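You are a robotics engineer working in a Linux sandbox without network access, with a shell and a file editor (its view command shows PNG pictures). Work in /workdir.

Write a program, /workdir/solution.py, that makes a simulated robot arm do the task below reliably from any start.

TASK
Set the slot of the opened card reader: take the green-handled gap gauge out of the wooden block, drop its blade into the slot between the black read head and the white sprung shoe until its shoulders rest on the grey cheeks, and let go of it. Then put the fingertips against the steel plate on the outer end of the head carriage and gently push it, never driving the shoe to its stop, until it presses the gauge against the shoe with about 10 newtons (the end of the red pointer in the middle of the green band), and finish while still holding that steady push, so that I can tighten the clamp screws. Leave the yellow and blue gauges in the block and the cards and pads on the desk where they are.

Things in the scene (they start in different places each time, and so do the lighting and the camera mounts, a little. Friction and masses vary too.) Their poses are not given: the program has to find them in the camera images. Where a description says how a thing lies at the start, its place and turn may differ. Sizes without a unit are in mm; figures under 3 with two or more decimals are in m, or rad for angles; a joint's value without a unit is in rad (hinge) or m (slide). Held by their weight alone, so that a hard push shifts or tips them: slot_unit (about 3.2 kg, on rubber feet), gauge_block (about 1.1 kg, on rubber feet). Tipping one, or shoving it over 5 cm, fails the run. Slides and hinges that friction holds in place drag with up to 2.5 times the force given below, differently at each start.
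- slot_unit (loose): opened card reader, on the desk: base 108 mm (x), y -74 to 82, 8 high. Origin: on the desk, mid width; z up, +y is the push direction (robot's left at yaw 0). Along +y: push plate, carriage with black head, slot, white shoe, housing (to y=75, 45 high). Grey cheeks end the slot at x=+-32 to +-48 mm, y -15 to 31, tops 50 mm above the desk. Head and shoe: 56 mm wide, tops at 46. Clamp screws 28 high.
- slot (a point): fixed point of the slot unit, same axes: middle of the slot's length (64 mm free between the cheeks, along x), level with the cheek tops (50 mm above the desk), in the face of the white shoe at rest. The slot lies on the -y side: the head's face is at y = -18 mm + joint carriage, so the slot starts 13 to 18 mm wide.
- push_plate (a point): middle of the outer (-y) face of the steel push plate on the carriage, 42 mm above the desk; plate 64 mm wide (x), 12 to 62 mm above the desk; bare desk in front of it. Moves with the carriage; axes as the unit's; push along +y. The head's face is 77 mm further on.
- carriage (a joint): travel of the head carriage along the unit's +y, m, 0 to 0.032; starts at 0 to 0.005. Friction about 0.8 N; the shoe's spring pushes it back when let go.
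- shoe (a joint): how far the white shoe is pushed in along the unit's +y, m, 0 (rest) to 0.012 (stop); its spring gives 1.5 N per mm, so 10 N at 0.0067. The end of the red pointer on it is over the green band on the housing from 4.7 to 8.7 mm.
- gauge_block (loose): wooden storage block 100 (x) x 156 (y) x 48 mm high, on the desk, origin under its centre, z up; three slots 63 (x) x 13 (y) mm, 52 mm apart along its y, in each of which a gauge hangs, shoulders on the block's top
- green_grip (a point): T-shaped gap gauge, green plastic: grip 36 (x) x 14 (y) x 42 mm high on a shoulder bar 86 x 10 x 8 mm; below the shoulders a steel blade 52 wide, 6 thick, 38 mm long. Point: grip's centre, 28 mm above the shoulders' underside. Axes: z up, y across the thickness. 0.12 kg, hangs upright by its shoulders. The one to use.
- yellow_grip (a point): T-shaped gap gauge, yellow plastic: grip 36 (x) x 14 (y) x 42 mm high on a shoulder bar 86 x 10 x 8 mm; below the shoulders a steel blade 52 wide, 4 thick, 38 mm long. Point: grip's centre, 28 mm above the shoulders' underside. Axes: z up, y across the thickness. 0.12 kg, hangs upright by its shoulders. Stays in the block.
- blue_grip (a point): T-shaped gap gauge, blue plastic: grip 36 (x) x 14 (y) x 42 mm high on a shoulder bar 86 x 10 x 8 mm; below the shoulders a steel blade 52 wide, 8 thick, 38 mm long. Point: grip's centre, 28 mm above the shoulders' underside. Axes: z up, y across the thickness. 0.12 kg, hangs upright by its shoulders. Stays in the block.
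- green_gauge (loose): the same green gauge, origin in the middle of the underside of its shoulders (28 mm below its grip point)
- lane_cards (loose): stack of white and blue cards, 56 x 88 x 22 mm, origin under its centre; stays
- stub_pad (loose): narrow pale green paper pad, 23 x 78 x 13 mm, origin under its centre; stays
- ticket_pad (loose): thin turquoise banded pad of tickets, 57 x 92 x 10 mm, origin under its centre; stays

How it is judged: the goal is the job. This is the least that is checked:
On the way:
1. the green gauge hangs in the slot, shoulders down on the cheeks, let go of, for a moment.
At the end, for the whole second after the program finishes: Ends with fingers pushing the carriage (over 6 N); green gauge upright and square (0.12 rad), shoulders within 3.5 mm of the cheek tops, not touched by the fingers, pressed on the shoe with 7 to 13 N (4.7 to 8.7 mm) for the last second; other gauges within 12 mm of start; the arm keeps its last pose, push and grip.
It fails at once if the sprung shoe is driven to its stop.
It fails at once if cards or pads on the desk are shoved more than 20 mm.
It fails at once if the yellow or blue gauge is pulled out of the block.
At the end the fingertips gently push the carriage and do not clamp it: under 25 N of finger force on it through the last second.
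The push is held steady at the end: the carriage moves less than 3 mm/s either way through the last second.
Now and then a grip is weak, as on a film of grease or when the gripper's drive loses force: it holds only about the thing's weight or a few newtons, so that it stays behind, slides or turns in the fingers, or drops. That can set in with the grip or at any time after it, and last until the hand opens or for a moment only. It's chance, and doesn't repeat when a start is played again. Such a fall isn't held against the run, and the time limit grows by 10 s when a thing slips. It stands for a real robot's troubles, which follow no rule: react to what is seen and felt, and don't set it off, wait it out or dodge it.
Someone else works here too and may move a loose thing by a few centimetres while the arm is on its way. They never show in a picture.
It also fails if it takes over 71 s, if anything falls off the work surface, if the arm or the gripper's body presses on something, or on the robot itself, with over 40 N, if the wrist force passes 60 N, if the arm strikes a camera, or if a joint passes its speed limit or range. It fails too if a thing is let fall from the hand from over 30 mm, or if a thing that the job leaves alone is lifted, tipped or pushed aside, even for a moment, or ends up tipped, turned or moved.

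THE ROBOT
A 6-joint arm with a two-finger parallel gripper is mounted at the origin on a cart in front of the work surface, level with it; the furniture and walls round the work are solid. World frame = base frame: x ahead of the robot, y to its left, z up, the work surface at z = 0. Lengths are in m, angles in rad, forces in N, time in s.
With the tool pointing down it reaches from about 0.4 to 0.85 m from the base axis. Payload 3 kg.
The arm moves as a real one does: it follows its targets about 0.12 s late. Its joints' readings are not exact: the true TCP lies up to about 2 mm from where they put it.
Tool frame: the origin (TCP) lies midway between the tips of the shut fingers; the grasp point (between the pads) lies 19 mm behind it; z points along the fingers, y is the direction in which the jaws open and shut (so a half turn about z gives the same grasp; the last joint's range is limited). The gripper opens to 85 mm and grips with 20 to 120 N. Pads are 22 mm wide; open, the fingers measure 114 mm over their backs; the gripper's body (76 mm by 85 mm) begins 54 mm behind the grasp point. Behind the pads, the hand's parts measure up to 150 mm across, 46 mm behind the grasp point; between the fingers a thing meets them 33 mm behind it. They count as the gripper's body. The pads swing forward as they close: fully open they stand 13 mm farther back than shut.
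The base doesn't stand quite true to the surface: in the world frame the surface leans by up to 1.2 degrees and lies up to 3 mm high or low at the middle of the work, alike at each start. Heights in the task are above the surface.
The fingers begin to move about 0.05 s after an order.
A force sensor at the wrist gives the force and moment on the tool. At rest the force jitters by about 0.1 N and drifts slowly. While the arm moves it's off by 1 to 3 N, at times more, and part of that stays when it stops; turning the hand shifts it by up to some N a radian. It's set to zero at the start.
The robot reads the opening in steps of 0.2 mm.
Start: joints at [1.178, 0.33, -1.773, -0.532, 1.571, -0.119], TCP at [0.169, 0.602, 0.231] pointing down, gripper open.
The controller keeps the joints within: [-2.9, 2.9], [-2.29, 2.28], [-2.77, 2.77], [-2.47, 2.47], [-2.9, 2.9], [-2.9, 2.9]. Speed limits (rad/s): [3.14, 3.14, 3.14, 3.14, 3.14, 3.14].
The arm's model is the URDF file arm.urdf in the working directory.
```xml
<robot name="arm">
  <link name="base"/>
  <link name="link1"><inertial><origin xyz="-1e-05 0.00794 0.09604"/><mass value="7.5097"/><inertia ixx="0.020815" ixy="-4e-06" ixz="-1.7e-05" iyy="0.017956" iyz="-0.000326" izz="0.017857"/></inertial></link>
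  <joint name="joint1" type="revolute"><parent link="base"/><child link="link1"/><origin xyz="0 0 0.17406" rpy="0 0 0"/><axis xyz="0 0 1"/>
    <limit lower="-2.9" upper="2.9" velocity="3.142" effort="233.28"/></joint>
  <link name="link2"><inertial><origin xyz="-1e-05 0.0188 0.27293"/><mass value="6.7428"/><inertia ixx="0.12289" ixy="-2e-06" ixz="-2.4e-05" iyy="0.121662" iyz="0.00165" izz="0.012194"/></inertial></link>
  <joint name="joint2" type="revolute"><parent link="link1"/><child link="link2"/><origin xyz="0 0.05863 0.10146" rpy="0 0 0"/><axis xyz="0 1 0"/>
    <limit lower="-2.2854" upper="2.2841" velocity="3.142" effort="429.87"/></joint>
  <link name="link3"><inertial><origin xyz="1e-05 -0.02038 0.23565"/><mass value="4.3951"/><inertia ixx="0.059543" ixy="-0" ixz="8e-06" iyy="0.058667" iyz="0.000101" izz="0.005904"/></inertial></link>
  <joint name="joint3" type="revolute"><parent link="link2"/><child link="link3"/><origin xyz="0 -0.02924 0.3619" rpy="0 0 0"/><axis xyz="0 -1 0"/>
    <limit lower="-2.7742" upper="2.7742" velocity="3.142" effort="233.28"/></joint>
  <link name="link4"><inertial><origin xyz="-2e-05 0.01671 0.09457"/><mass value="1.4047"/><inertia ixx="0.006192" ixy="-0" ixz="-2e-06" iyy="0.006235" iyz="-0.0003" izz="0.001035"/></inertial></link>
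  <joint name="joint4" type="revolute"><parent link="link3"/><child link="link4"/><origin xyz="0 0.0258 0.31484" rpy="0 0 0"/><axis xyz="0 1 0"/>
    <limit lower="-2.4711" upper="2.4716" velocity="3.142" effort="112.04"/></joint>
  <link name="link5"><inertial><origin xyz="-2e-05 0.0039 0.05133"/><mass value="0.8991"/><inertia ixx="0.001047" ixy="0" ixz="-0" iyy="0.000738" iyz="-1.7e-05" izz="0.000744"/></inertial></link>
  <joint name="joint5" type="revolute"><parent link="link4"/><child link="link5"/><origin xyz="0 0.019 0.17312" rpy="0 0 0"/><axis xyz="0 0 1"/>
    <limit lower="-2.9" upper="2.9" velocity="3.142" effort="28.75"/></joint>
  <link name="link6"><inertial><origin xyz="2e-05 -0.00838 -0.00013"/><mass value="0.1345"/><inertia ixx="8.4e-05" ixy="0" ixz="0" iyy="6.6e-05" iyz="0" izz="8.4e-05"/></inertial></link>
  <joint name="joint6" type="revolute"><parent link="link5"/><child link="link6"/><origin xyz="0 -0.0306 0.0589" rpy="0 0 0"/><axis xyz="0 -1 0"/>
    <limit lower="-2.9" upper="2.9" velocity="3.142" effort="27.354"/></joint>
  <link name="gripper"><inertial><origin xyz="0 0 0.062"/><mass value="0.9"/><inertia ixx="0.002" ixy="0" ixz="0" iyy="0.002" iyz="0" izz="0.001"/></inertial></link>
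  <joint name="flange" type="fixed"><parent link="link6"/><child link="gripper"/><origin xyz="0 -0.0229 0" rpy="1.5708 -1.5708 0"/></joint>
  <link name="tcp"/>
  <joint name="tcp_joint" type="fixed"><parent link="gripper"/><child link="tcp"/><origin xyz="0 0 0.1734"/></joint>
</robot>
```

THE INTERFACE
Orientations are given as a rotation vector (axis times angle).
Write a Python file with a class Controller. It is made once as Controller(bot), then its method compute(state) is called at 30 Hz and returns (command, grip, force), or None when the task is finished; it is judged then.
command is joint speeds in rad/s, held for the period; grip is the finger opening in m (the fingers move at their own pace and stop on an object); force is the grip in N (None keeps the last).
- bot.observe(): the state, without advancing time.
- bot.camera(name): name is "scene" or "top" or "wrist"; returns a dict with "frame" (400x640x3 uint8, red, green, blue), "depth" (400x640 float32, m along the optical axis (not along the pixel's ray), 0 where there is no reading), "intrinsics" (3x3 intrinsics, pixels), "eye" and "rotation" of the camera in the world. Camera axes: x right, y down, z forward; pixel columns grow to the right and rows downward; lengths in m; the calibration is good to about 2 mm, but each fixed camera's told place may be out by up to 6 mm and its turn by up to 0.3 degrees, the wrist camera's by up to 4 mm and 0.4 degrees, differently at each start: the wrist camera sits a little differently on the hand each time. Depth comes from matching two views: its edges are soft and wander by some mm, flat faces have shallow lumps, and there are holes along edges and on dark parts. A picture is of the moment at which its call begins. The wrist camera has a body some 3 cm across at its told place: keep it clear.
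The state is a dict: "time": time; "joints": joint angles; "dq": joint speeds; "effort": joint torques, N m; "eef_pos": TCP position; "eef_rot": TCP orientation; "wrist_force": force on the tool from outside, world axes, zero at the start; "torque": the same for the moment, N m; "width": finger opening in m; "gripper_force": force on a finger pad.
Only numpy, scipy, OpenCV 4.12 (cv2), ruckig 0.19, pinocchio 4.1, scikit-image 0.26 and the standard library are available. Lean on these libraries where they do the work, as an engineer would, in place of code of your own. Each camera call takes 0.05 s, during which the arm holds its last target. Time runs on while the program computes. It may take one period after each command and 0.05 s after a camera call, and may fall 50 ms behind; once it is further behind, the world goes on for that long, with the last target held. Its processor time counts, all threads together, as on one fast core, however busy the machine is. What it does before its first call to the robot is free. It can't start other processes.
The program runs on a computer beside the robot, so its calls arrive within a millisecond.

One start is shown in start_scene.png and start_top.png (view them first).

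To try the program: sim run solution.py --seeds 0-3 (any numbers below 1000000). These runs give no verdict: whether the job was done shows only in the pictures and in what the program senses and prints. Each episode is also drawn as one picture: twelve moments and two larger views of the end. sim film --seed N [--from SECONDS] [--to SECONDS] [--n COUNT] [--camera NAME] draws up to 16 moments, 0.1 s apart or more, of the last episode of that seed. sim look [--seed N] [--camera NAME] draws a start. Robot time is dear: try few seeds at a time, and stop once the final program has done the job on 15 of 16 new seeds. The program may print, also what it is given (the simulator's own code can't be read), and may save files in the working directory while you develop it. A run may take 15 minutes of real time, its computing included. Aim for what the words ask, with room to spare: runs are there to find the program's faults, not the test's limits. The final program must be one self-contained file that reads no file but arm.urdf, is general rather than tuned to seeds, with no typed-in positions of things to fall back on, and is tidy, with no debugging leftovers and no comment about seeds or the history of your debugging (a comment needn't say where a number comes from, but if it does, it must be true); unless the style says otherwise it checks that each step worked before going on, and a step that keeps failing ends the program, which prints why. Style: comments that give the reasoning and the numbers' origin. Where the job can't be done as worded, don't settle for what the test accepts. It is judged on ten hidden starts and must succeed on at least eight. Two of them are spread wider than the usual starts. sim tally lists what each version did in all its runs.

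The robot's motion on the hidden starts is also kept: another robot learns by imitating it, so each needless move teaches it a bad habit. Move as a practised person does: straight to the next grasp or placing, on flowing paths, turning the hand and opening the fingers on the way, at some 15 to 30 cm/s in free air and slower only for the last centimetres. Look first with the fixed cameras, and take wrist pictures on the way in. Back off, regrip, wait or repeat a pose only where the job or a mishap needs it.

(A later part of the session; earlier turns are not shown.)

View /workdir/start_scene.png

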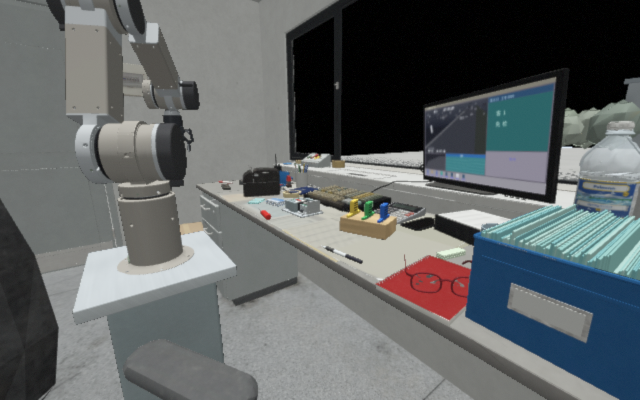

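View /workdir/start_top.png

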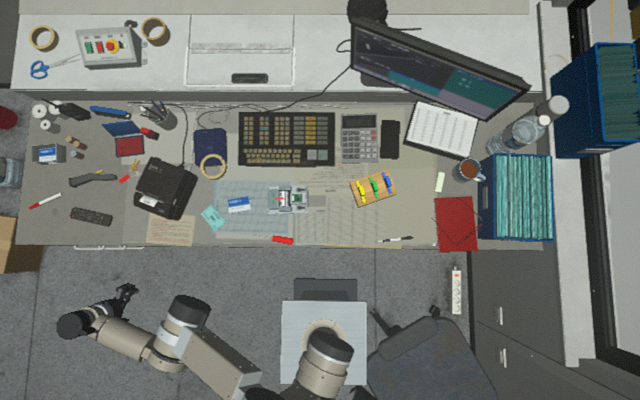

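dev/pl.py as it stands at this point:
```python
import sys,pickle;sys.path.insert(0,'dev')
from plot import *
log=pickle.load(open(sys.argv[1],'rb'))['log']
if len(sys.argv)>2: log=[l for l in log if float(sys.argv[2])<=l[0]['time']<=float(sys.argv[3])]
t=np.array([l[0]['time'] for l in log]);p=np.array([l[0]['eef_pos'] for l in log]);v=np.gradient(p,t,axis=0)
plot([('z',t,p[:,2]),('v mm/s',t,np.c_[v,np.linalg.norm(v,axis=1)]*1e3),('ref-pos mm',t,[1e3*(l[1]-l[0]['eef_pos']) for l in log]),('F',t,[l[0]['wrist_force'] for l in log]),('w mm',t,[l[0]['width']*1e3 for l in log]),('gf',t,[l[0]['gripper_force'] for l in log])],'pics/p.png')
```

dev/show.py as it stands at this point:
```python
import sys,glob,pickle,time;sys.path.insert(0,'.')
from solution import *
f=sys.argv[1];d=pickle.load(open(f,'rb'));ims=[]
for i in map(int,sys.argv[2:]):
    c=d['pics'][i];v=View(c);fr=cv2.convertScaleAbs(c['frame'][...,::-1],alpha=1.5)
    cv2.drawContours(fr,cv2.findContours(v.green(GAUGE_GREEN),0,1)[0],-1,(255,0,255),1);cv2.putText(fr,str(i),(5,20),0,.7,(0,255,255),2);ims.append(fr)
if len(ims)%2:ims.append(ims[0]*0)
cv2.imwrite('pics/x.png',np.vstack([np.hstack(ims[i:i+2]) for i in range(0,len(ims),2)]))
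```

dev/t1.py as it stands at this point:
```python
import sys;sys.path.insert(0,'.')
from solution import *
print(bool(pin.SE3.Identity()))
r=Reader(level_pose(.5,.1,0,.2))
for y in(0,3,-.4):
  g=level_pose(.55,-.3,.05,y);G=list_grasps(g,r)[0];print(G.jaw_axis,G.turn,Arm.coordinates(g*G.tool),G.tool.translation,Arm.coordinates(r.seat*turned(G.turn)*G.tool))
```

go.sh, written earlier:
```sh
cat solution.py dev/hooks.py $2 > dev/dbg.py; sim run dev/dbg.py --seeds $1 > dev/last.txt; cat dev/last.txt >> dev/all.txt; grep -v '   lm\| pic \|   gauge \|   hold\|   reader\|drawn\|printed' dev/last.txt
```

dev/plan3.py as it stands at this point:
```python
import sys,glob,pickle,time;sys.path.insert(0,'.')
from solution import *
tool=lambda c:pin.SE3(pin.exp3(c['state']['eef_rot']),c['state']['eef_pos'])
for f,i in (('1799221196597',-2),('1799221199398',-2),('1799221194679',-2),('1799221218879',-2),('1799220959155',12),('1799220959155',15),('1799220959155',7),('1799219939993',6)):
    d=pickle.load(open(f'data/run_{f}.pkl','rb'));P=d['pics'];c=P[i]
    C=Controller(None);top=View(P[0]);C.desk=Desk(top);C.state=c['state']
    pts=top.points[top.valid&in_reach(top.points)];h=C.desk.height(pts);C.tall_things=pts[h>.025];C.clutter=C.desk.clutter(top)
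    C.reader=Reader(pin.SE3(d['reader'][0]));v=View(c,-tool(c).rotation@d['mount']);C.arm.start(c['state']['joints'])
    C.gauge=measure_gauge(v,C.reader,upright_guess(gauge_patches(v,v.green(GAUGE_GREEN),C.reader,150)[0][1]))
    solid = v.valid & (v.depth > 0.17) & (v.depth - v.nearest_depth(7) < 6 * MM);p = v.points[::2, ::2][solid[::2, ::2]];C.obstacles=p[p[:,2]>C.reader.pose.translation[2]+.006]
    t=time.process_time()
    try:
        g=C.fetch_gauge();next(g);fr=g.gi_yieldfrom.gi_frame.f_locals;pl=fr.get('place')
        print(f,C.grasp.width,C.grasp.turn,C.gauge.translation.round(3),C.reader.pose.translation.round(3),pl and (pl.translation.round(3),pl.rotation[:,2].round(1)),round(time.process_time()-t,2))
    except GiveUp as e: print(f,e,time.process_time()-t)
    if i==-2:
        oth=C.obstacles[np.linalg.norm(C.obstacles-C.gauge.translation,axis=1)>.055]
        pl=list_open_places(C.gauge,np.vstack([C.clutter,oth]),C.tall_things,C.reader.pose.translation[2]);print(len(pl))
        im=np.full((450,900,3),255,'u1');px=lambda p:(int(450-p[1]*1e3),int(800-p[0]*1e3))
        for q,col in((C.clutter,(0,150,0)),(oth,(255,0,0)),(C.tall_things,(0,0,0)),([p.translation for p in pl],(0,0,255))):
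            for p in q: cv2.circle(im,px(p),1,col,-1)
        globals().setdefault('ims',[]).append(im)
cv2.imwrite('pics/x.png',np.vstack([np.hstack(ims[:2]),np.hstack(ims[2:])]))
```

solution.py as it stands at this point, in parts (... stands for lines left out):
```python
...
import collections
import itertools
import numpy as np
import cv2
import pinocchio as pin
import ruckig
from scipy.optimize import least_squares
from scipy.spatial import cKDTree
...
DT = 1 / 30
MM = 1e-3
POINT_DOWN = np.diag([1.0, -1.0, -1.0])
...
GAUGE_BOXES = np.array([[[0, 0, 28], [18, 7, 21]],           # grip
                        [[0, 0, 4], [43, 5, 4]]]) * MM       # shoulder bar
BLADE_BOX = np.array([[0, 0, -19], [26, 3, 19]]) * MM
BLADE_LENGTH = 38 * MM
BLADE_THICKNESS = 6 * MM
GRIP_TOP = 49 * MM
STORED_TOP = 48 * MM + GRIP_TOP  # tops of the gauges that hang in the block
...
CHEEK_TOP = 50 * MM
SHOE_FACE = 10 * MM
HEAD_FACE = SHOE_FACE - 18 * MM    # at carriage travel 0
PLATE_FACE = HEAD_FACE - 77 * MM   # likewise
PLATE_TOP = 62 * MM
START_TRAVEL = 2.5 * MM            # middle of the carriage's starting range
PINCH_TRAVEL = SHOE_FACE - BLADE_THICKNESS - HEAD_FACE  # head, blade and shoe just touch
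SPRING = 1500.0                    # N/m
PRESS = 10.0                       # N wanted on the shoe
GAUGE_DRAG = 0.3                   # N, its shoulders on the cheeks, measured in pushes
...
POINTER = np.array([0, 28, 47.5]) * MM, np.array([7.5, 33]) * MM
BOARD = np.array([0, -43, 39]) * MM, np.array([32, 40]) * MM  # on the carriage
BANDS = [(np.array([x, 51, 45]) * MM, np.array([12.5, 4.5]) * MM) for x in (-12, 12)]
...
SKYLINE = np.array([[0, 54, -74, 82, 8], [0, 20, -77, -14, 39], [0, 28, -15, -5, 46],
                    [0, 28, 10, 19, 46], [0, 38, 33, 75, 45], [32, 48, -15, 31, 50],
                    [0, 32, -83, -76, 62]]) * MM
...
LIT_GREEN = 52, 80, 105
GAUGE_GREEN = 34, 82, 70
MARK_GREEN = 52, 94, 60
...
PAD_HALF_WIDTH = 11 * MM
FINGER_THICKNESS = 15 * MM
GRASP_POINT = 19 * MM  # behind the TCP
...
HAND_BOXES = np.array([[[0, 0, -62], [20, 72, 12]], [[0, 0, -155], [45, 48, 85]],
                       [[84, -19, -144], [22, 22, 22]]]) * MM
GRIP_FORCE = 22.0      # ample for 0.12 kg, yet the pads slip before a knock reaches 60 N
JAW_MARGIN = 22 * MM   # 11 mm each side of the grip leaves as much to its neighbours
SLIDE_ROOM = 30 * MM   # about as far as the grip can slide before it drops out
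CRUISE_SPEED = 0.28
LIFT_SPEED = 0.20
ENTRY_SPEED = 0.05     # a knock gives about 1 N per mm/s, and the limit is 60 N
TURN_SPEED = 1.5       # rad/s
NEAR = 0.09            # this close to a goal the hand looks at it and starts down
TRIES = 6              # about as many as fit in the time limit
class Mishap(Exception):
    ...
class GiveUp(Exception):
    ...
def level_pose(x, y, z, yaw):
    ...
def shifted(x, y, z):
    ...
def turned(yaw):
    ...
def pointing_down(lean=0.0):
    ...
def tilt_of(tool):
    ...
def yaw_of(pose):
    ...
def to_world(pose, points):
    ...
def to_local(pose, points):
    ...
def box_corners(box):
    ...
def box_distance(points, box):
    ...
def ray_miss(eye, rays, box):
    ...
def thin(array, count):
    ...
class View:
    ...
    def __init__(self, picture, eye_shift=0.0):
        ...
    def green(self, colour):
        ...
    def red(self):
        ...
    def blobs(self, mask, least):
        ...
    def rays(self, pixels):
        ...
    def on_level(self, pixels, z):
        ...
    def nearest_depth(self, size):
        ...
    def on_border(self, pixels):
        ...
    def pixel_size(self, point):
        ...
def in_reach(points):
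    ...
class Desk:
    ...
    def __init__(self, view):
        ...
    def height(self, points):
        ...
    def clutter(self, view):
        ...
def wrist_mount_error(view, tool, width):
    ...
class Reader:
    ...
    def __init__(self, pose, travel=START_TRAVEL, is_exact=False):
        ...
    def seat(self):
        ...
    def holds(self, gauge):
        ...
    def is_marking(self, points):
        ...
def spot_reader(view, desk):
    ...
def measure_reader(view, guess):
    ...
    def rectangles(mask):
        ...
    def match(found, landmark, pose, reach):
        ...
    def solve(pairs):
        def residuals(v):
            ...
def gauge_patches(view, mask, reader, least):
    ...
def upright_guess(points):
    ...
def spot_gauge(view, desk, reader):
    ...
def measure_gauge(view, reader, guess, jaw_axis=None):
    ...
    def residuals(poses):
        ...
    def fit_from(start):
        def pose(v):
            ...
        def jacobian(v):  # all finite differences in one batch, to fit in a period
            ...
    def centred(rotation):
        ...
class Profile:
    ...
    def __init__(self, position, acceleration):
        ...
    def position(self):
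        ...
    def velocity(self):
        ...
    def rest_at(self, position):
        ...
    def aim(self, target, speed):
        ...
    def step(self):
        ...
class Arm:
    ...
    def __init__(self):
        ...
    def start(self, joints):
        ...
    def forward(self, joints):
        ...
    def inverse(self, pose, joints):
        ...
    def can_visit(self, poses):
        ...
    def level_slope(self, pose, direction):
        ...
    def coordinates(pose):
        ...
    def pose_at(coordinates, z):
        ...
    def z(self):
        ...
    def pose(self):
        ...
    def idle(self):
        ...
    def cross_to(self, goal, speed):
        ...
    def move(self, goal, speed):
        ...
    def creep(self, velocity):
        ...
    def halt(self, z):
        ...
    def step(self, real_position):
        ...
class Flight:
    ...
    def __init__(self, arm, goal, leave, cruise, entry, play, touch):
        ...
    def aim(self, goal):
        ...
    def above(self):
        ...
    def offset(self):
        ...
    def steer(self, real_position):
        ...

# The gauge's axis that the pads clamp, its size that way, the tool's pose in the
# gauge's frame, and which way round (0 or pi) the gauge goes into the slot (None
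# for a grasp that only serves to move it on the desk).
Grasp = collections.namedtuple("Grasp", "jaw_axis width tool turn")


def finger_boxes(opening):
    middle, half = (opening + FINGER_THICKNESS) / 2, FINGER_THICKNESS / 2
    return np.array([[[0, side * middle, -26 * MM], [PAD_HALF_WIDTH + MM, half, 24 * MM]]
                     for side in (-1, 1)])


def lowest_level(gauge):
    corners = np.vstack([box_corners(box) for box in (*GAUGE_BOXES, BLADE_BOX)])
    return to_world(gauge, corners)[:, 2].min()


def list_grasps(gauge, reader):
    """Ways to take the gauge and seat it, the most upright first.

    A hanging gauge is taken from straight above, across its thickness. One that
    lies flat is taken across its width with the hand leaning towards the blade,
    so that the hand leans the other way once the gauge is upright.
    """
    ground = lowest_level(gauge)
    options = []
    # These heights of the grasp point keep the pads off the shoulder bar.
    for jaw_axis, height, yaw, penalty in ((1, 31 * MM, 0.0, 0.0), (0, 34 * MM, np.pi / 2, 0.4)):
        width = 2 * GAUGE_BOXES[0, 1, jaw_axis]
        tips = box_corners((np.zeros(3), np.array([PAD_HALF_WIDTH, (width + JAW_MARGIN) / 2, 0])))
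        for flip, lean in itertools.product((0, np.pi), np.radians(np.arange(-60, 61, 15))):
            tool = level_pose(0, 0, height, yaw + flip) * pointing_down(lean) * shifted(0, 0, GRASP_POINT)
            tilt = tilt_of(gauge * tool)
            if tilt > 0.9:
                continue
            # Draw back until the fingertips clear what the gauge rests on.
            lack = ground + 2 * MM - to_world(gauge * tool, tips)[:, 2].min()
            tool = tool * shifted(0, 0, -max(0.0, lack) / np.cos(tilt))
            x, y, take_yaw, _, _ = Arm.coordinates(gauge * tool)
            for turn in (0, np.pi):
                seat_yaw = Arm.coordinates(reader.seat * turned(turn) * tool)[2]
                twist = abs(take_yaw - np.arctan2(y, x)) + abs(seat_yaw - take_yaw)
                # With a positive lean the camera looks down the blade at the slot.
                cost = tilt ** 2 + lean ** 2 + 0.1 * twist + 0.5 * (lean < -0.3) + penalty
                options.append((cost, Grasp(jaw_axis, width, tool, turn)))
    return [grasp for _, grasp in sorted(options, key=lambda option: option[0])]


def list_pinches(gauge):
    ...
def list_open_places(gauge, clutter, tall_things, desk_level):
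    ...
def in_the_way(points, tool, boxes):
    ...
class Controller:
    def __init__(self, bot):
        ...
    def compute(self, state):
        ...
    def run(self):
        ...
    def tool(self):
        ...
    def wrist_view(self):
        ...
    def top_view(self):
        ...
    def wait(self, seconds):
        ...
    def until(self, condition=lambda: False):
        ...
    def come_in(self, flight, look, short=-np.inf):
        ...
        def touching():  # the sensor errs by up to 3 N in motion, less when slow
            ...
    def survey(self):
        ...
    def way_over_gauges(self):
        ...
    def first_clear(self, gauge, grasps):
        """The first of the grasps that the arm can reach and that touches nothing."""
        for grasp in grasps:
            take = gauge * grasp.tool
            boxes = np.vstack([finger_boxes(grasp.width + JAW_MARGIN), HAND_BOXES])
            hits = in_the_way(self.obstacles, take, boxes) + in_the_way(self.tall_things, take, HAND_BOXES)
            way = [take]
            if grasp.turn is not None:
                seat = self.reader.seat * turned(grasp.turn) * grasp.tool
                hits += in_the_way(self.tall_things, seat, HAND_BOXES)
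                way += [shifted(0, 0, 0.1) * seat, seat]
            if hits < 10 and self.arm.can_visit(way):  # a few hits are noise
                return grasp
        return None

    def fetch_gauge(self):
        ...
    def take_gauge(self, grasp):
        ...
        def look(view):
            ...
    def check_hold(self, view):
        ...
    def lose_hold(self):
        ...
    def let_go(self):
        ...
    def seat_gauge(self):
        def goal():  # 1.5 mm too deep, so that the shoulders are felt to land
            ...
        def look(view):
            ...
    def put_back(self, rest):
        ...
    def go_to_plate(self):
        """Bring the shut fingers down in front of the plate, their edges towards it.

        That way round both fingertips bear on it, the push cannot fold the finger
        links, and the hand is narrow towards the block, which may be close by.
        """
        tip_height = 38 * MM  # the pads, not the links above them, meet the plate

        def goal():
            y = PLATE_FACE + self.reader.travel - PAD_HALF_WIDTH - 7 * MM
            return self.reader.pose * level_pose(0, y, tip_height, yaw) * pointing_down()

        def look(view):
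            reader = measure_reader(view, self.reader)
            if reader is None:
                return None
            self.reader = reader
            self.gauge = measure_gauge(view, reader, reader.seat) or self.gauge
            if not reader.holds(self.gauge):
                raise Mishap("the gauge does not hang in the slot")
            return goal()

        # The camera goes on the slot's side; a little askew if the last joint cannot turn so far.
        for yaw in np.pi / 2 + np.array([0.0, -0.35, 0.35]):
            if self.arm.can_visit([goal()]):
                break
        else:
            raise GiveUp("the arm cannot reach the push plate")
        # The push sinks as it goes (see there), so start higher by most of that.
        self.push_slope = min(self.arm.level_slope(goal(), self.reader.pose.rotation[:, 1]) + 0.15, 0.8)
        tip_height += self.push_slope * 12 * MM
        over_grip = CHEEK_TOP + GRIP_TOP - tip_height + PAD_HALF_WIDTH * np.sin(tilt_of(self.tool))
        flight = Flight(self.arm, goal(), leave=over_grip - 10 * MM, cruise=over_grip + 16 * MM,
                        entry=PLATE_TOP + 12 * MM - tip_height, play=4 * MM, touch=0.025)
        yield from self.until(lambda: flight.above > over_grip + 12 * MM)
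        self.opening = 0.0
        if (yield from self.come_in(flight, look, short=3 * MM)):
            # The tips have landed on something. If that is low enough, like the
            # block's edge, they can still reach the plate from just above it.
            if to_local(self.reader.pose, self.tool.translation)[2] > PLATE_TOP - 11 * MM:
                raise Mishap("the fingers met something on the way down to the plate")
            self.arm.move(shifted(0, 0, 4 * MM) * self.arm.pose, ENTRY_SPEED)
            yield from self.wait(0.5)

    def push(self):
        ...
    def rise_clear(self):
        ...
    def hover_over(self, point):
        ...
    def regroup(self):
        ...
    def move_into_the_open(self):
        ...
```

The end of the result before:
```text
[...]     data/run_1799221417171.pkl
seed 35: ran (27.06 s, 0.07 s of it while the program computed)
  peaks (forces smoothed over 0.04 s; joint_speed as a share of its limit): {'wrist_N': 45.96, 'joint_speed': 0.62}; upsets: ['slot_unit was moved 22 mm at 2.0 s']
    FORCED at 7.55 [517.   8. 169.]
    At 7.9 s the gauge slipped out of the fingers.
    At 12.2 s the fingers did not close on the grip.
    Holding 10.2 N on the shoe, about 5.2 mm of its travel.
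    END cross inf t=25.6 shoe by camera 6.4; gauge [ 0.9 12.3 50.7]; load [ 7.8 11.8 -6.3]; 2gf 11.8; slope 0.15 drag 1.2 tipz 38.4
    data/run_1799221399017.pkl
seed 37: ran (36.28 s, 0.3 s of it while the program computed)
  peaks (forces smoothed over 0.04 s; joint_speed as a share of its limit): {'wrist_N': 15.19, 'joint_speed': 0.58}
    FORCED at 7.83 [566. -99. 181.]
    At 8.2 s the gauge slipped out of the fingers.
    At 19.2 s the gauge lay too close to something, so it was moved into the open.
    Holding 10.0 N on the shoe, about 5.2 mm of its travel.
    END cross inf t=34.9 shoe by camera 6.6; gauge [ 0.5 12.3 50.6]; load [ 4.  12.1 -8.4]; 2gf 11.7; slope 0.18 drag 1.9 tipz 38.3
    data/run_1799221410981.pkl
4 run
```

```bash
cd /workdir; awk "/^seed 35: /{f=1} f{print} /data\/run/{if(f)exit}" dev/last.txt | sed -n 14,44p; python3 dev/pl.py data/run_1799221399017.pkl 9 14; python3 dev/show.py data/run_1799221399017.pkl 7 8 9 10
```

View /workdir/pics/p.png

View /workdir/pics/x.png

```text
     pic 6 wrist 7.43 [520. -19. 176.]
       reader (array([506.4,  66.8,   4.6]), np.float64(-18.3), np.float64(5.3))
       gauge 1 (array([519.9, -18.5, 163.3]), [-0.2, -0.3, 161.2])
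    FORCED at 7.55 [517.   8. 169.]
    At 7.9 s the gauge slipped out of the fingers.
     pic 7 wrist 8.88 [509. 107. 143.]
       reader (array([506.5,  65.7,   3.4]), np.float64(-18.2), np.float64(5.7))
       gauge None (array([484.3,  63. ,  56.2]), [72.6, -4.6, 170.4])
     pic 8 wrist 9.43 [509. 104. 171.]
       gauge None (array([484.5,  63.1,  56.3]), [72.9, -5.4, 170.5])
     pic 9 wrist 10.52 [490.  84. 132.]
       gauge None (array([484.8,  62.7,  55.8]), [72.6, -4.7, 170.7])
    At 12.2 s the fingers did not close on the grip.
     pic 10 wrist 13.27 [487.  83. 138.]
       reader (array([508.4,  64.4,   2.6]), np.float64(-18.7), np.float64(5.7))
       gauge None (array([485.1,  61.2,  55.7]), [72.6, -5.0, 173.2])
     pic 11 wrist 13.65 [491.  82. 134.]
       gauge None (array([485.1,  61.2,  56. ]), [72.9, -4.8, 173.2])
     pic 12 wrist 15.4 [487.  81.  52.]
       gauge 0 (array([485. ,  60.7,  56.2]), [73.0, -4.8, 173.2])
     pic 13 wrist 15.82 [483.  80.  64.]
       gauge 0 (array([481.3,  59.5,  67.5]), [72.9, -5.2, 173.2])
     pic 14 wrist 17.57 [510.  80. 141.]
       reader (array([510.3,  62.8,   3.9]), np.float64(-18.8), np.float64(5.7))
       gauge 0 (array([506.5,  69. , 123. ]), [4.2, -0.8, 164.1])
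     pic 15 wrist 19.38 [514.  76.  73.]
       gauge 0 (array([511.1,  67.1,  54.4]), [-0.5, 0.0, 161.2])
     pic 16 wrist 21.63 [494.   8. 124.]
       reader (array([509.5,  65.2,   4.7]), np.float64(-18.7), np.float64(5.2))
       gauge None (array([510.5,  69. ,  54.7]), [0.7, 0.9, -18.4])
     pic 17 wrist 22.62 [483. -25. 101.]
```

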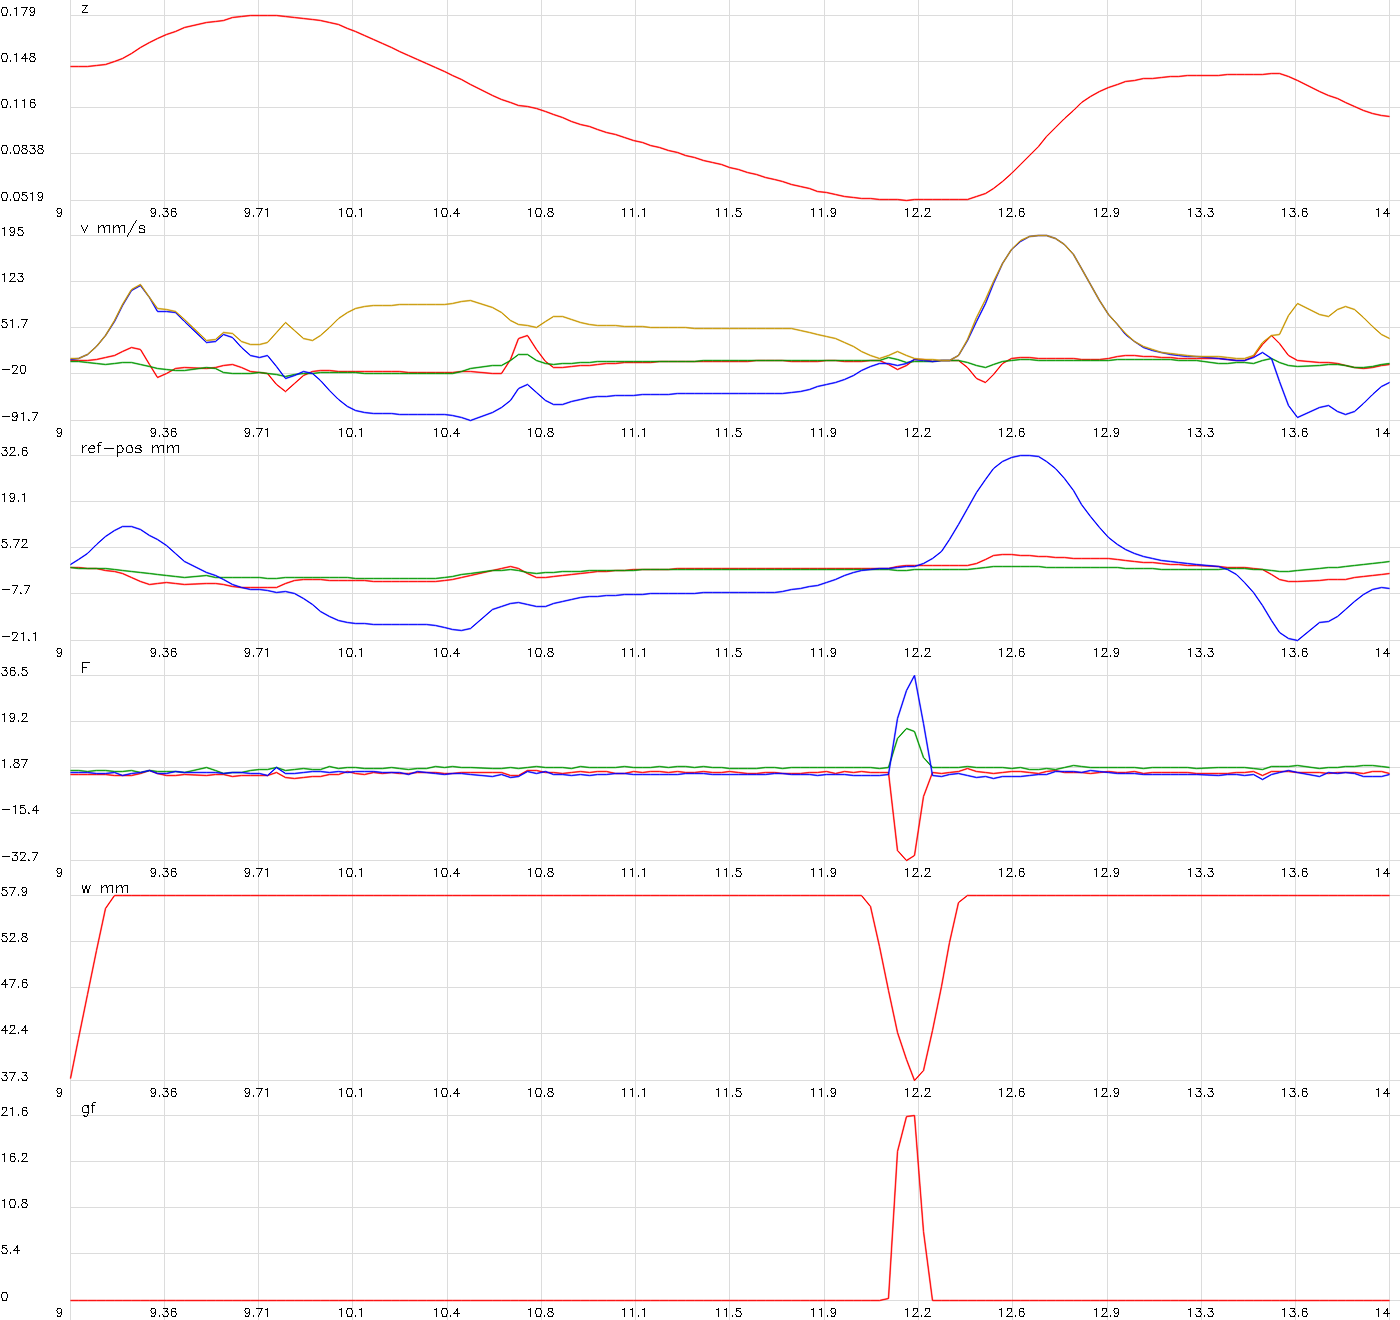

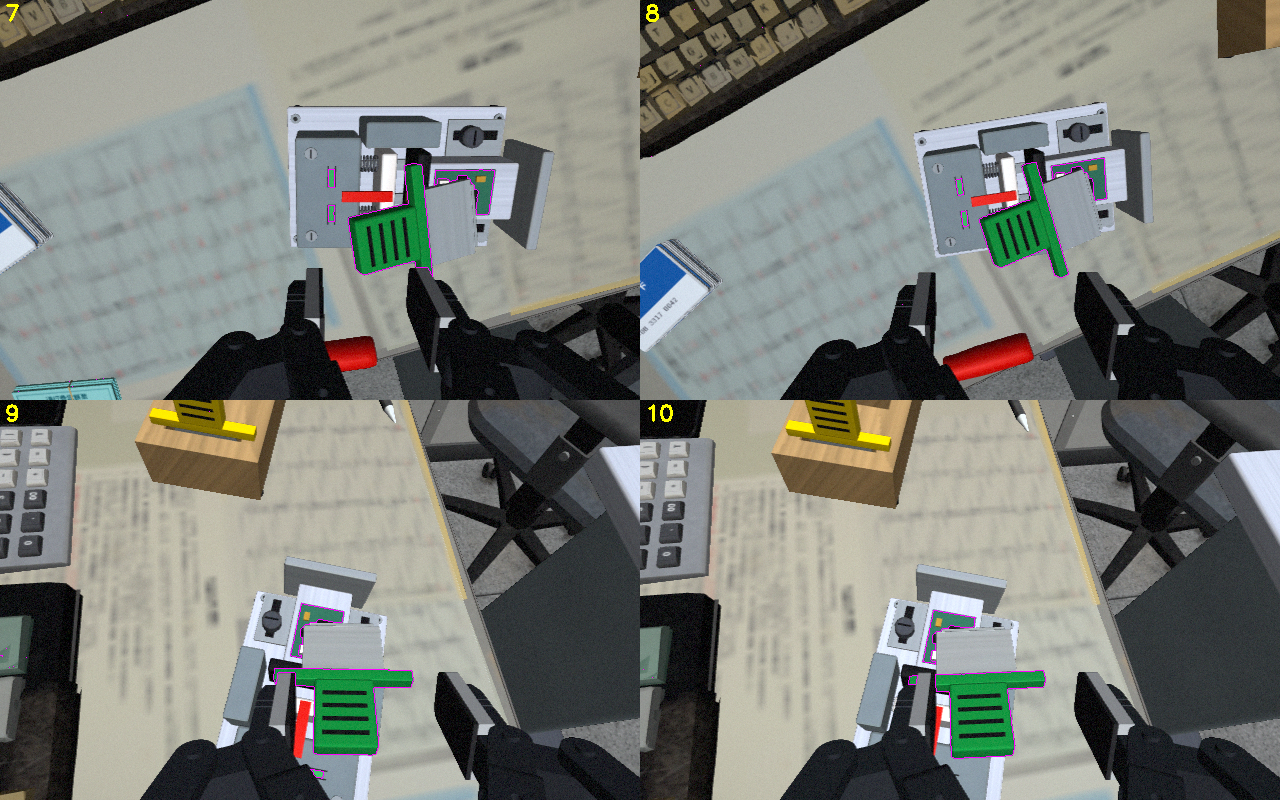

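```bash
cd /workdir; python3 - <<'E'
s=open('solution.py').read()
def rep(a,b):
    global s
    assert s.count(a)==1,(a,s.count(a));s=s.replace(a,b)
a=s.index("def finger_boxes");b=s.index("def lowest_level")
s=s[:a]+'''def finger_boxes(width):
    """The space that the fingers sweep as they close, to within 3 mm of what they grip."""
    inner, outer = width / 2 + 3 * MM, (width + JAW_MARGIN) / 2 + FINGER_THICKNESS
    half = [PAD_HALF_WIDTH + MM, (outer - inner) / 2, 25 * MM]
    return np.array([[[0, side * (outer + inner) / 2, -25 * MM], half] for side in (-1, 1)])


'''+s[b:]
rep("finger_boxes(grasp.width + JAW_MARGIN)","finger_boxes(grasp.width)")
rep("    ground = lowest_level(gauge)\n","    ground = to_world(gauge, box_corners(GAUGE_BOXES[0]))[:, 2].min()\n")
rep("clear what the gauge rests on","clear what the grip may rest on")
rep('''        tip_height = 38 * MM ''','''        if tilt_of(self.tool) > 0.3:  # turning a leaning hand would swing the wrist down
            yield from self.rise_clear()
            x, y, heading, _, _ = self.arm.across.position
            self.arm.move(Arm.pose_at([x, y, heading, 0.0, 0.0], self.arm.z), LIFT_SPEED)
            yield from self.until()
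        tip_height = 38 * MM ''')
rep("over_grip = CHEEK_TOP + GRIP_TOP - tip_height + PAD_HALF_WIDTH * np.sin(tilt_of(self.tool))","over_grip = CHEEK_TOP + GRIP_TOP - tip_height")
open('solution.py','w').write(s)
E
sed -i "s/('1799219939993',6))/('1799219939993',6),('1799221399017',7),('1799220993982',10))/" dev/plan3.py; python3 dev/plan3.py | grep ^17; python3 dev/t1.py; bash dev/go.sh 29,38-40 dev/drop1.py; awk 'length>115' solution.py; sed -n 1,330p solution.py
```

```text
1799221196597 0.052000000000000005 None [0.56  0.002 0.011] [0.506 0.121 0.006] (array([0.585, 0.002, 0.012]), array([ 0.4, -0.9,  0.1])) 0.75
1799221199398 0.052000000000000005 None [0.563 0.062 0.012] [0.564 0.198 0.006] (array([0.538, 0.037, 0.013]), array([-0.9,  0.5,  0.1])) 0.34
1799221194679 0.036000000000000004 None [ 0.598 -0.011  0.009] [0.506 0.066 0.003] (array([ 0.623, -0.061,  0.01 ]), array([ 0.9, -0.5,  0.1])) 0.25
1799221218879 0.036000000000000004 None [ 0.543 -0.042  0.01 ] [0.57  0.14  0.005] (array([ 0.543, -0.042,  0.011]), array([-0.9, -0.4,  0.1])) 0.56
1799220959155 the gauge lies where the fingers cannot get round it 0.5842989780000005
1799220959155 the gauge lies where the fingers cannot get round it 0.35190262400000005
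1799220959155 0.014 3.141592653589793 [ 0.522 -0.241  0.054] [ 0.543 -0.     0.007] None 0.03
1799219939993 0.036000000000000004 3.141592653589793 [ 0.497 -0.055  0.008] [0.506 0.189 0.004] None 0.02
1799221399017 0.036000000000000004 3.141592653589793 [0.484 0.063 0.056] [0.509 0.065 0.004] None 0.05
1799220993982 0.036000000000000004 3.141592653589793 [0.594 0.062 0.013] [0.507 0.121 0.006] None 0.34
True
1 0 [ 0.55 -0.3   0.   -0.    0.  ] [0.    0.    0.012] [ 0.49955299  0.10220515  0.2        -0.          0.        ]
1 3.141592653589793 [ 0.55       -0.3        -0.14159265  0.          0.        ] [0.    0.    0.012] [ 0.49955299  0.10220515  0.2        -0.          0.        ]
1 0 [ 0.55 -0.3  -0.4   0.    0.  ] [0.    0.    0.012] [ 0.49955299  0.10220515  0.2        -0.          0.        ]
seed 29: ran (38.2 s, 0.22 s of it while the program computed)
  peaks (forces smoothed over 0.04 s; joint_speed as a share of its limit): {'wrist_N': 15.35, 'joint_speed': 0.59}
    FORCED at 7.82 [ 547. -106.  166.]
    At 8.2 s the gauge slipped out of the fingers.
    At 19.2 s the gauge lay too close to something, so it was moved into the open.
    Holding 9.9 N on the shoe, about 6.4 mm of its travel.
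    END cross inf t=36.9 shoe by camera 7.8; gauge [ 0.5 13.4 50.2]; load [ 8.  11.2 -5.9]; 2gf 11.6; slope 0.15 drag 1.6 tipz 38.0
    data/run_1799221585132.pkl
seed 38: ran (30.52 s, 0.15 s of it while the program computed)
  peaks (forces smoothed over 0.04 s; joint_speed as a share of its limit): {'wrist_N': 16.88, 'joint_speed': 0.59}; upsets: ['slot_unit was moved 34 mm at 1.9 s']
    FORCED at 7.47 [552. 128. 148.]
    At 7.8 s the gauge slipped out of the fingers.
    At 13.1 s the gauge slipped out of the fingers.
    Holding 9.9 N on the shoe, about 5.0 mm of its travel.
    END cross inf t=29.2 shoe by camera 6.2; gauge [ 0.7 12.  50.2]; load [ 8.5 12.7 -7.6]; 2gf 12.5; slope 0.15 drag 2.3 tipz 38.0
    data/run_1799221591741.pkl
seed 39: ran (42.86 s, 0.33 s of it while the program computed)
  peaks (forces smoothed over 0.04 s; joint_speed as a share of its limit): {'wrist_N': 35.74, 'joint_speed': 0.58}
    FORCED at 7.94 [531.   0. 157.]
    At 8.3 s the gauge slipped out of the fingers.
    At 12.8 s the fingers met something on the way down to the gauge.
    At 22.5 s the gauge lay too close to something, so it was moved into the open.
    Holding 9.8 N on the shoe, about 5.4 mm of its travel.
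    END cross inf t=41.5 shoe by camera 6.4; gauge [ 1.5 12.3 50.1]; load [ 8.2 11.7 -7.4]; 2gf 11.8; slope 0.15 drag 1.6 tipz 38.0
    data/run_1799221611716.pkl
seed 40: ran (15.4 s, 0.3 s of it while the program computed)
  peaks (forces smoothed over 0.04 s; joint_speed as a share of its limit): {'wrist_N': 13.98, 'joint_speed': 0.55}
    FORCED at 7.58 [464.  19. 139.]
    At 8.0 s the gauge slipped out of the fingers.
    Holding 9.8 N on the shoe, about 6.9 mm of its travel.
    END cross inf t=13.9 shoe by camera 8.0; gauge [ 6.2 13.8 50.2]; load [ 5.9 12.3 -3.4]; 2gf 12.2; slope 0.15 drag 2.2 tipz 38.2
    data/run_1799221524769.pkl
4 run
"""Set the card reader's slot: green gauge into the slot, then a steady 10 N push.

The top camera finds the reader and the gauge to about a centimetre; wrist
pictures taken on the way in refine that to about a millimetre and catch things
that have been moved. The job is written as generators that yield once per
control period. Lengths are in m, poses are pinocchio SE3s in the world frame.
"""
import collections
import itertools

import numpy as np
import cv2
import pinocchio as pin
import ruckig
from scipy.optimize import least_squares
from scipy.spatial import cKDTree

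cv2.setNumThreads(1)  # processor time is counted over all threads

DT = 1 / 30
MM = 1e-3
POINT_DOWN = np.diag([1.0, -1.0, -1.0])

# --- The gauge, origin under its shoulders (task sheet): centre, half size.
GAUGE_BOXES = np.array([[[0, 0, 28], [18, 7, 21]],           # grip
                        [[0, 0, 4], [43, 5, 4]]]) * MM       # shoulder bar
BLADE_BOX = np.array([[0, 0, -19], [26, 3, 19]]) * MM
BLADE_LENGTH = 38 * MM
BLADE_THICKNESS = 6 * MM
GRIP_TOP = 49 * MM
STORED_TOP = 48 * MM + GRIP_TOP  # tops of the gauges that hang in the block

# --- The reader, origin on the desk. Task sheet, except for the shoe's face,
# the landmarks and the carriage's body, which were measured in wrist pictures.
CHEEK_TOP = 50 * MM
SHOE_FACE = 10 * MM
HEAD_FACE = SHOE_FACE - 18 * MM    # at carriage travel 0
PLATE_FACE = HEAD_FACE - 77 * MM   # likewise
PLATE_TOP = 62 * MM
START_TRAVEL = 2.5 * MM            # middle of the carriage's starting range
PINCH_TRAVEL = SHOE_FACE - BLADE_THICKNESS - HEAD_FACE  # head, blade and shoe just touch
SPRING = 1500.0                    # N/m
PRESS = 10.0                       # N wanted on the shoe
GAUGE_DRAG = 0.3                   # N, its shoulders on the cheeks, measured in pushes
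# Coloured rectangles on its top: centre, then size along x and y.
POINTER = np.array([0, 28, 47.5]) * MM, np.array([7.5, 33]) * MM
BOARD = np.array([0, -43, 39]) * MM, np.array([32, 40]) * MM  # on the carriage
BANDS = [(np.array([x, 51, 45]) * MM, np.array([12.5, 4.5]) * MM) for x in (-12, 12)]
# Its skyline, later rows on top: |x| from, to, y from, to, height.
SKYLINE = np.array([[0, 54, -74, 82, 8], [0, 20, -77, -14, 39], [0, 28, -15, -5, 46],
                    [0, 28, 10, 19, 46], [0, 38, 33, 75, 45], [32, 48, -15, 31, 50],
                    [0, 32, -83, -76, 62]]) * MM

# --- Greens: least hue, greatest hue (OpenCV's half degrees), least saturation.
# Under several lightings the gauge's lit faces measured 60 to 72, its shaded ones
# down to 36 in the wood's glare, the circuit board 68 to 79, the yellow gauge under 30.
LIT_GREEN = 52, 80, 105
GAUGE_GREEN = 34, 82, 70
MARK_GREEN = 52, 94, 60

# --- The hand (task sheet).
PAD_HALF_WIDTH = 11 * MM
FINGER_THICKNESS = 15 * MM
GRASP_POINT = 19 * MM  # behind the TCP
# Its bulk in tool axes, rounded up: finger links, body and wrist, camera.
HAND_BOXES = np.array([[[0, 0, -62], [20, 72, 12]], [[0, 0, -155], [45, 48, 85]],
                       [[84, -19, -144], [22, 22, 22]]]) * MM
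GRIP_FORCE = 22.0      # ample for 0.12 kg, yet the pads slip before a knock reaches 60 N
JAW_MARGIN = 22 * MM   # 11 mm each side of the grip leaves as much to its neighbours
SLIDE_ROOM = 30 * MM   # about as far as the grip can slide before it drops out

CRUISE_SPEED = 0.28
LIFT_SPEED = 0.20
ENTRY_SPEED = 0.05     # a knock gives about 1 N per mm/s, and the limit is 60 N
TURN_SPEED = 1.5       # rad/s
NEAR = 0.09            # this close to a goal the hand looks at it and starts down
TRIES = 6              # about as many as fit in the time limit


class Mishap(Exception):
    """A step did not work, and can be tried again."""


class GiveUp(Exception):
    """The job cannot be finished; the text says why."""


def level_pose(x, y, z, yaw):
    return pin.SE3(pin.rpy.rpyToMatrix(0.0, 0.0, yaw), np.array([x, y, z], float))


def shifted(x, y, z):
    return level_pose(x, y, z, 0.0)


def turned(yaw):
    return level_pose(0, 0, 0, yaw)


def pointing_down(lean=0.0):
    """The tool pointing down, or leaning from there about its jaw axis."""
    return pin.SE3(pin.rpy.rpyToMatrix(0.0, lean, 0.0) @ POINT_DOWN, np.zeros(3))


def tilt_of(tool):
    return np.arccos(np.clip(-tool.rotation[2, 2], -1, 1))


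def yaw_of(pose):
    return np.arctan2(pose.rotation[1, 0], pose.rotation[0, 0])


def to_world(pose, points):
    return points @ pose.rotation.T + pose.translation


def to_local(pose, points):
    return (points - pose.translation) @ pose.rotation


def box_corners(box):
    return box[0] + box[1] * np.array(list(itertools.product((-1, 1), repeat=3)))


def box_distance(points, box):
    """Signed distance from points to an axis-aligned box, negative inside."""
    excess = np.abs(points - box[0]) - box[1]
    return np.linalg.norm(np.maximum(excess, 0), axis=-1) + np.minimum(excess.max(-1), 0)


def ray_miss(eye, rays, box):
    """By how much rays miss an axis-aligned box, negative where they pass through it.

    A line clears a box if it does so when seen along any one of the box's axes.
    """
    j, k = [1, 2, 0], [2, 0, 1]
    origin, half, a, b = eye - box[0], box[1], rays[..., j], rays[..., k]
    miss = np.abs(b * origin[..., j] - a * origin[..., k]) - np.abs(b) * half[j] - np.abs(a) * half[k]
    return (miss / np.hypot(a, b)).max(-1)


def thin(array, count):
    return array[::max(1, len(array) // count)]


# ------------------------------------------------------------------ seeing

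class View:
    """One picture, with a world point for each pixel that has a depth."""

    def __init__(self, picture, eye_shift=0.0):
        self.k = picture["intrinsics"]
        self.pose = pin.SE3(pin.exp3(np.asarray(picture["rotation"], float)),
                            picture["eye"] + eye_shift)
        self.depth = picture["depth"]
        self.valid = self.depth > 0
        self.hsv = cv2.cvtColor(picture["frame"], cv2.COLOR_RGB2HSV)
        rows, cols = np.indices(self.depth.shape, np.float32, sparse=True)
        scaled = cv2.merge([cols * self.depth, rows * self.depth, self.depth])
        unproject = np.c_[self.pose.rotation @ np.linalg.inv(self.k), self.pose.translation]
        self.points = cv2.transform(scaled, unproject)

    def green(self, colour):
        low_hue, high_hue, saturation = colour
        mask = cv2.inRange(self.hsv, (low_hue, saturation, 0), (high_hue, 255, 255))
        # Black things take any hue from noise, and a tenth or so of the gauge's
        # colour from its glare, so ask for more colour than that.
        chroma = cv2.multiply(self.hsv[..., 1], self.hsv[..., 2], scale=1 / 255)
        least = max(13, int(0.19 * np.percentile(chroma[mask > 0], 95))) if mask.any() else 0
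        return cv2.morphologyEx(mask & cv2.inRange(chroma, least, 255), cv2.MORPH_CLOSE, None)

    def red(self):
        return (cv2.inRange(self.hsv, (0, 110, 45), (8, 255, 255))
                | cv2.inRange(self.hsv, (170, 110, 45), (180, 255, 255)))

    def blobs(self, mask, least):
        """Yield (outline in pixels, 3D points) for each patch of the mask."""
        for outline in cv2.findContours(mask, cv2.RETR_EXTERNAL, cv2.CHAIN_APPROX_NONE)[0]:
            u, v, w, h = cv2.boundingRect(outline)
            if w * h < least:
                continue
            window = np.s_[v:v + h, u:u + w]
            inside = cv2.drawContours(np.zeros((h, w), np.uint8), [outline], 0, 255, -1,
                                      offset=(-u, -v))
            inside = (inside & mask[window] > 0) & self.valid[window]
            if inside.sum() >= least:
                yield outline[:, 0], self.points[window][inside].astype(float)

    def rays(self, pixels):
        return np.c_[pixels, np.ones(len(pixels))] @ (self.pose.rotation @ np.linalg.inv(self.k)).T

    def on_level(self, pixels, z):
        """Where the pixels' rays meet the level plane at height z."""
        eye, rays = self.pose.translation, self.rays(pixels)
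        return eye + rays * ((z - eye[2]) / rays[:, 2:])

    def nearest_depth(self, size):
        """The least depth within a square of this many pixels round each pixel."""
        return cv2.erode(np.where(self.valid, self.depth, np.float32(9)), np.ones((size, size), np.uint8))

    def on_border(self, pixels):
        return ((pixels < 2) | (pixels > np.array(self.depth.shape[::-1]) - 3)).any(1)

    def pixel_size(self, point):
        return to_local(self.pose, point)[2] / self.k[0, 0]


def in_reach(points):
    """The arm's reach with the tool down, and a little more, ahead of the base."""
    return (points[..., 0] > 0.3) & (np.hypot(points[..., 0], points[..., 1]) < 0.9)


class Desk:
    """The desk's plane as the top camera sees it."""

    def __init__(self, view):
        points = view.points[::2, ::2][view.valid[::2, ::2]].astype(float)
        points = points[in_reach(points) & (np.abs(points[:, 2]) < 0.03)]
        rows = np.c_[points[:, :2], np.ones(len(points))]
        near = np.ones(len(points), bool)
        for tolerance in (12, 8, 6, 5, 5):  # mm; sheds the things lying on it
            self.plane = np.linalg.lstsq(rows[near], points[near, 2], rcond=None)[0]
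            near = np.abs(self.height(points)) < tolerance * MM

    def height(self, points):
        return points[..., 2] - points[..., :2] @ self.plane[:2] - self.plane[2]

    def clutter(self, view):
        """Points at desk level wherever a top picture shows anything but bare desk."""
        heights = cv2.medianBlur(self.height(view.points).astype(np.float32), 5)
        pixels = np.argwhere(np.abs(heights[::2, ::2]) > 6 * MM)[:, ::-1] * 2
        return view.on_level(pixels, self.plane[2])


def wrist_mount_error(view, tool, width):
    """How far off the wrist camera's told place is, in tool axes.

    The open pads are in the picture and their true place is known: inner faces
    symmetric about y = 0, near edges at x = 11 mm. Those edges are seen to end at
    z = -20.4 mm on average over many mountings, which is taken as the true value.
    """
    points = to_local(tool, view.points[view.valid & (view.depth < 0.2)])
    x, y, z = points.T
    off_pad = np.abs(np.abs(y) - width / 2)
    pads = (z > -38 * MM) & (z < 0) & (np.abs(x) < 20 * MM) & (off_pad < 12 * MM)
    if pads.sum() < 300:
        raise GiveUp("the wrist camera does not see the finger pads")
    edge = np.percentile(x[pads], 85)  # the edge faces fill a good third of these pixels
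    inner = pads & (x < edge - 4 * MM) & (x > edge - 14 * MM) & (off_pad < 6 * MM)
    middle = (np.median(y[inner & (y > 0)]) + np.median(y[inner & (y < 0)])) / 2
    end = np.percentile(z[pads & (x > edge - 1.5 * MM)], 98)
    return np.array([edge - PAD_HALF_WIDTH, middle, end + 20.4 * MM])


class Reader:
    """The card reader's pose and the travel of its carriage."""

    def __init__(self, pose, travel=START_TRAVEL, is_exact=False):
        self.pose, self.travel = pose, travel
        self.is_exact = is_exact  # measured by the wrist camera

    @property
    def seat(self):
        """Pose of a gauge that hangs in the middle of the slot."""
        return self.pose * shifted(0, (SHOE_FACE + HEAD_FACE + self.travel) / 2, CHEEK_TOP)

    def holds(self, gauge):
        """Whether the gauge hangs in the slot, its shoulders on the cheeks."""
        local = self.seat.actInv(gauge)
        return (np.all(np.abs(local.translation) < np.array([9, 9, 3]) * MM)
                and local.rotation[2, 2] > np.cos(0.15) and abs(local.rotation[0, 0]) > np.cos(0.25))

    def is_marking(self, points):
        """Which points lie on the reader's own green parts, board and bands."""
        x, y, z = to_local(self.pose, points).T
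        board = (np.abs(y - BOARD[0][1] - self.travel) < 25 * MM) & (z < 44 * MM)
        bands = (np.abs(y - BANDS[0][0][1]) < 8 * MM) & (z < 49 * MM)
        return (np.abs(x) < 24 * MM) & (board | bands)


def spot_reader(view, desk):
    """Find the reader in a top picture: a red pointer with its skyline round it."""
    cloud = view.points[view.valid & in_reach(view.points)].astype(float)
    best_misfit, best = 12 * MM, None  # the true one measures 7 to 8.5 mm
    for _, red in view.blobs(view.red(), 5):
        centre, height = np.median(red, axis=0), np.median(desk.height(red))
        if not (in_reach(centre) and 25 * MM < height < 65 * MM and len(red) < 60):
            continue
        near = cloud[np.linalg.norm(cloud[:, :2] - centre[:2], axis=1) < 0.13]
        heights = desk.height(near)
        for yaw in np.radians(np.arange(0, 360, 4)):
            pose = level_pose(*centre[:2], centre[2] - height, yaw) * shifted(0, -POINTER[0][1], 0)
            x, y, _ = to_local(pose, near).T
            x = np.abs(x)
            model = np.zeros(len(near))
            for x0, x1, y0, y1, top in SKYLINE:
                model[(x >= x0) & (x < x1) & (y >= y0) & (y < y1)] = top
            footprint = (x < 65 * MM) & (np.abs(y) < 90 * MM)
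            misfit = np.minimum(np.abs(heights - model), 25 * MM)[footprint].mean()
            if misfit < best_misfit:
                best_misfit, best = misfit, Reader(pose)
    return best


def measure_reader(view, guess):
    """Refine the reader's pose from its coloured landmarks in a wrist picture.

    Colour edges are sharp where depth edges wander, so depth only gives each
    patch's height. A patch of the wrong size is partly hidden and is not used.
    """
    def rectangles(mask):
        for outline, points in view.blobs(mask, 25):
            if view.on_border(outline).any():
                continue
            centre = np.median(points, axis=0)
            flat = view.on_level(outline, centre[2])[:, :2] - centre[:2]
            middle, sides, angle = cv2.minAreaRect((flat / MM).astype(np.float32))
            # The outline runs through pixel centres, half a pixel inside the edge.
            sides = np.array(sides) * MM + 0.5 * view.pixel_size(centre)
            corners = cv2.boxPoints((middle, tuple(sides / MM), angle)) * MM + centre[:2]
            yield np.c_[corners, np.full(4, centre[2])], np.sort(sides)

    def match(found, landmark, pose, reach):
        """Pair the corners of the patch that fits a landmark with the model's."""
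        centre, size = landmark
        for corners, sides in found:
            local = to_local(pose, corners)
            offset = local.mean(0) - centre
            if (np.abs(sides - np.sort(size)).max() < 3 * MM and abs(offset[2]) < 15 * MM
                    and np.linalg.norm(offset[:2]) < reach):
```

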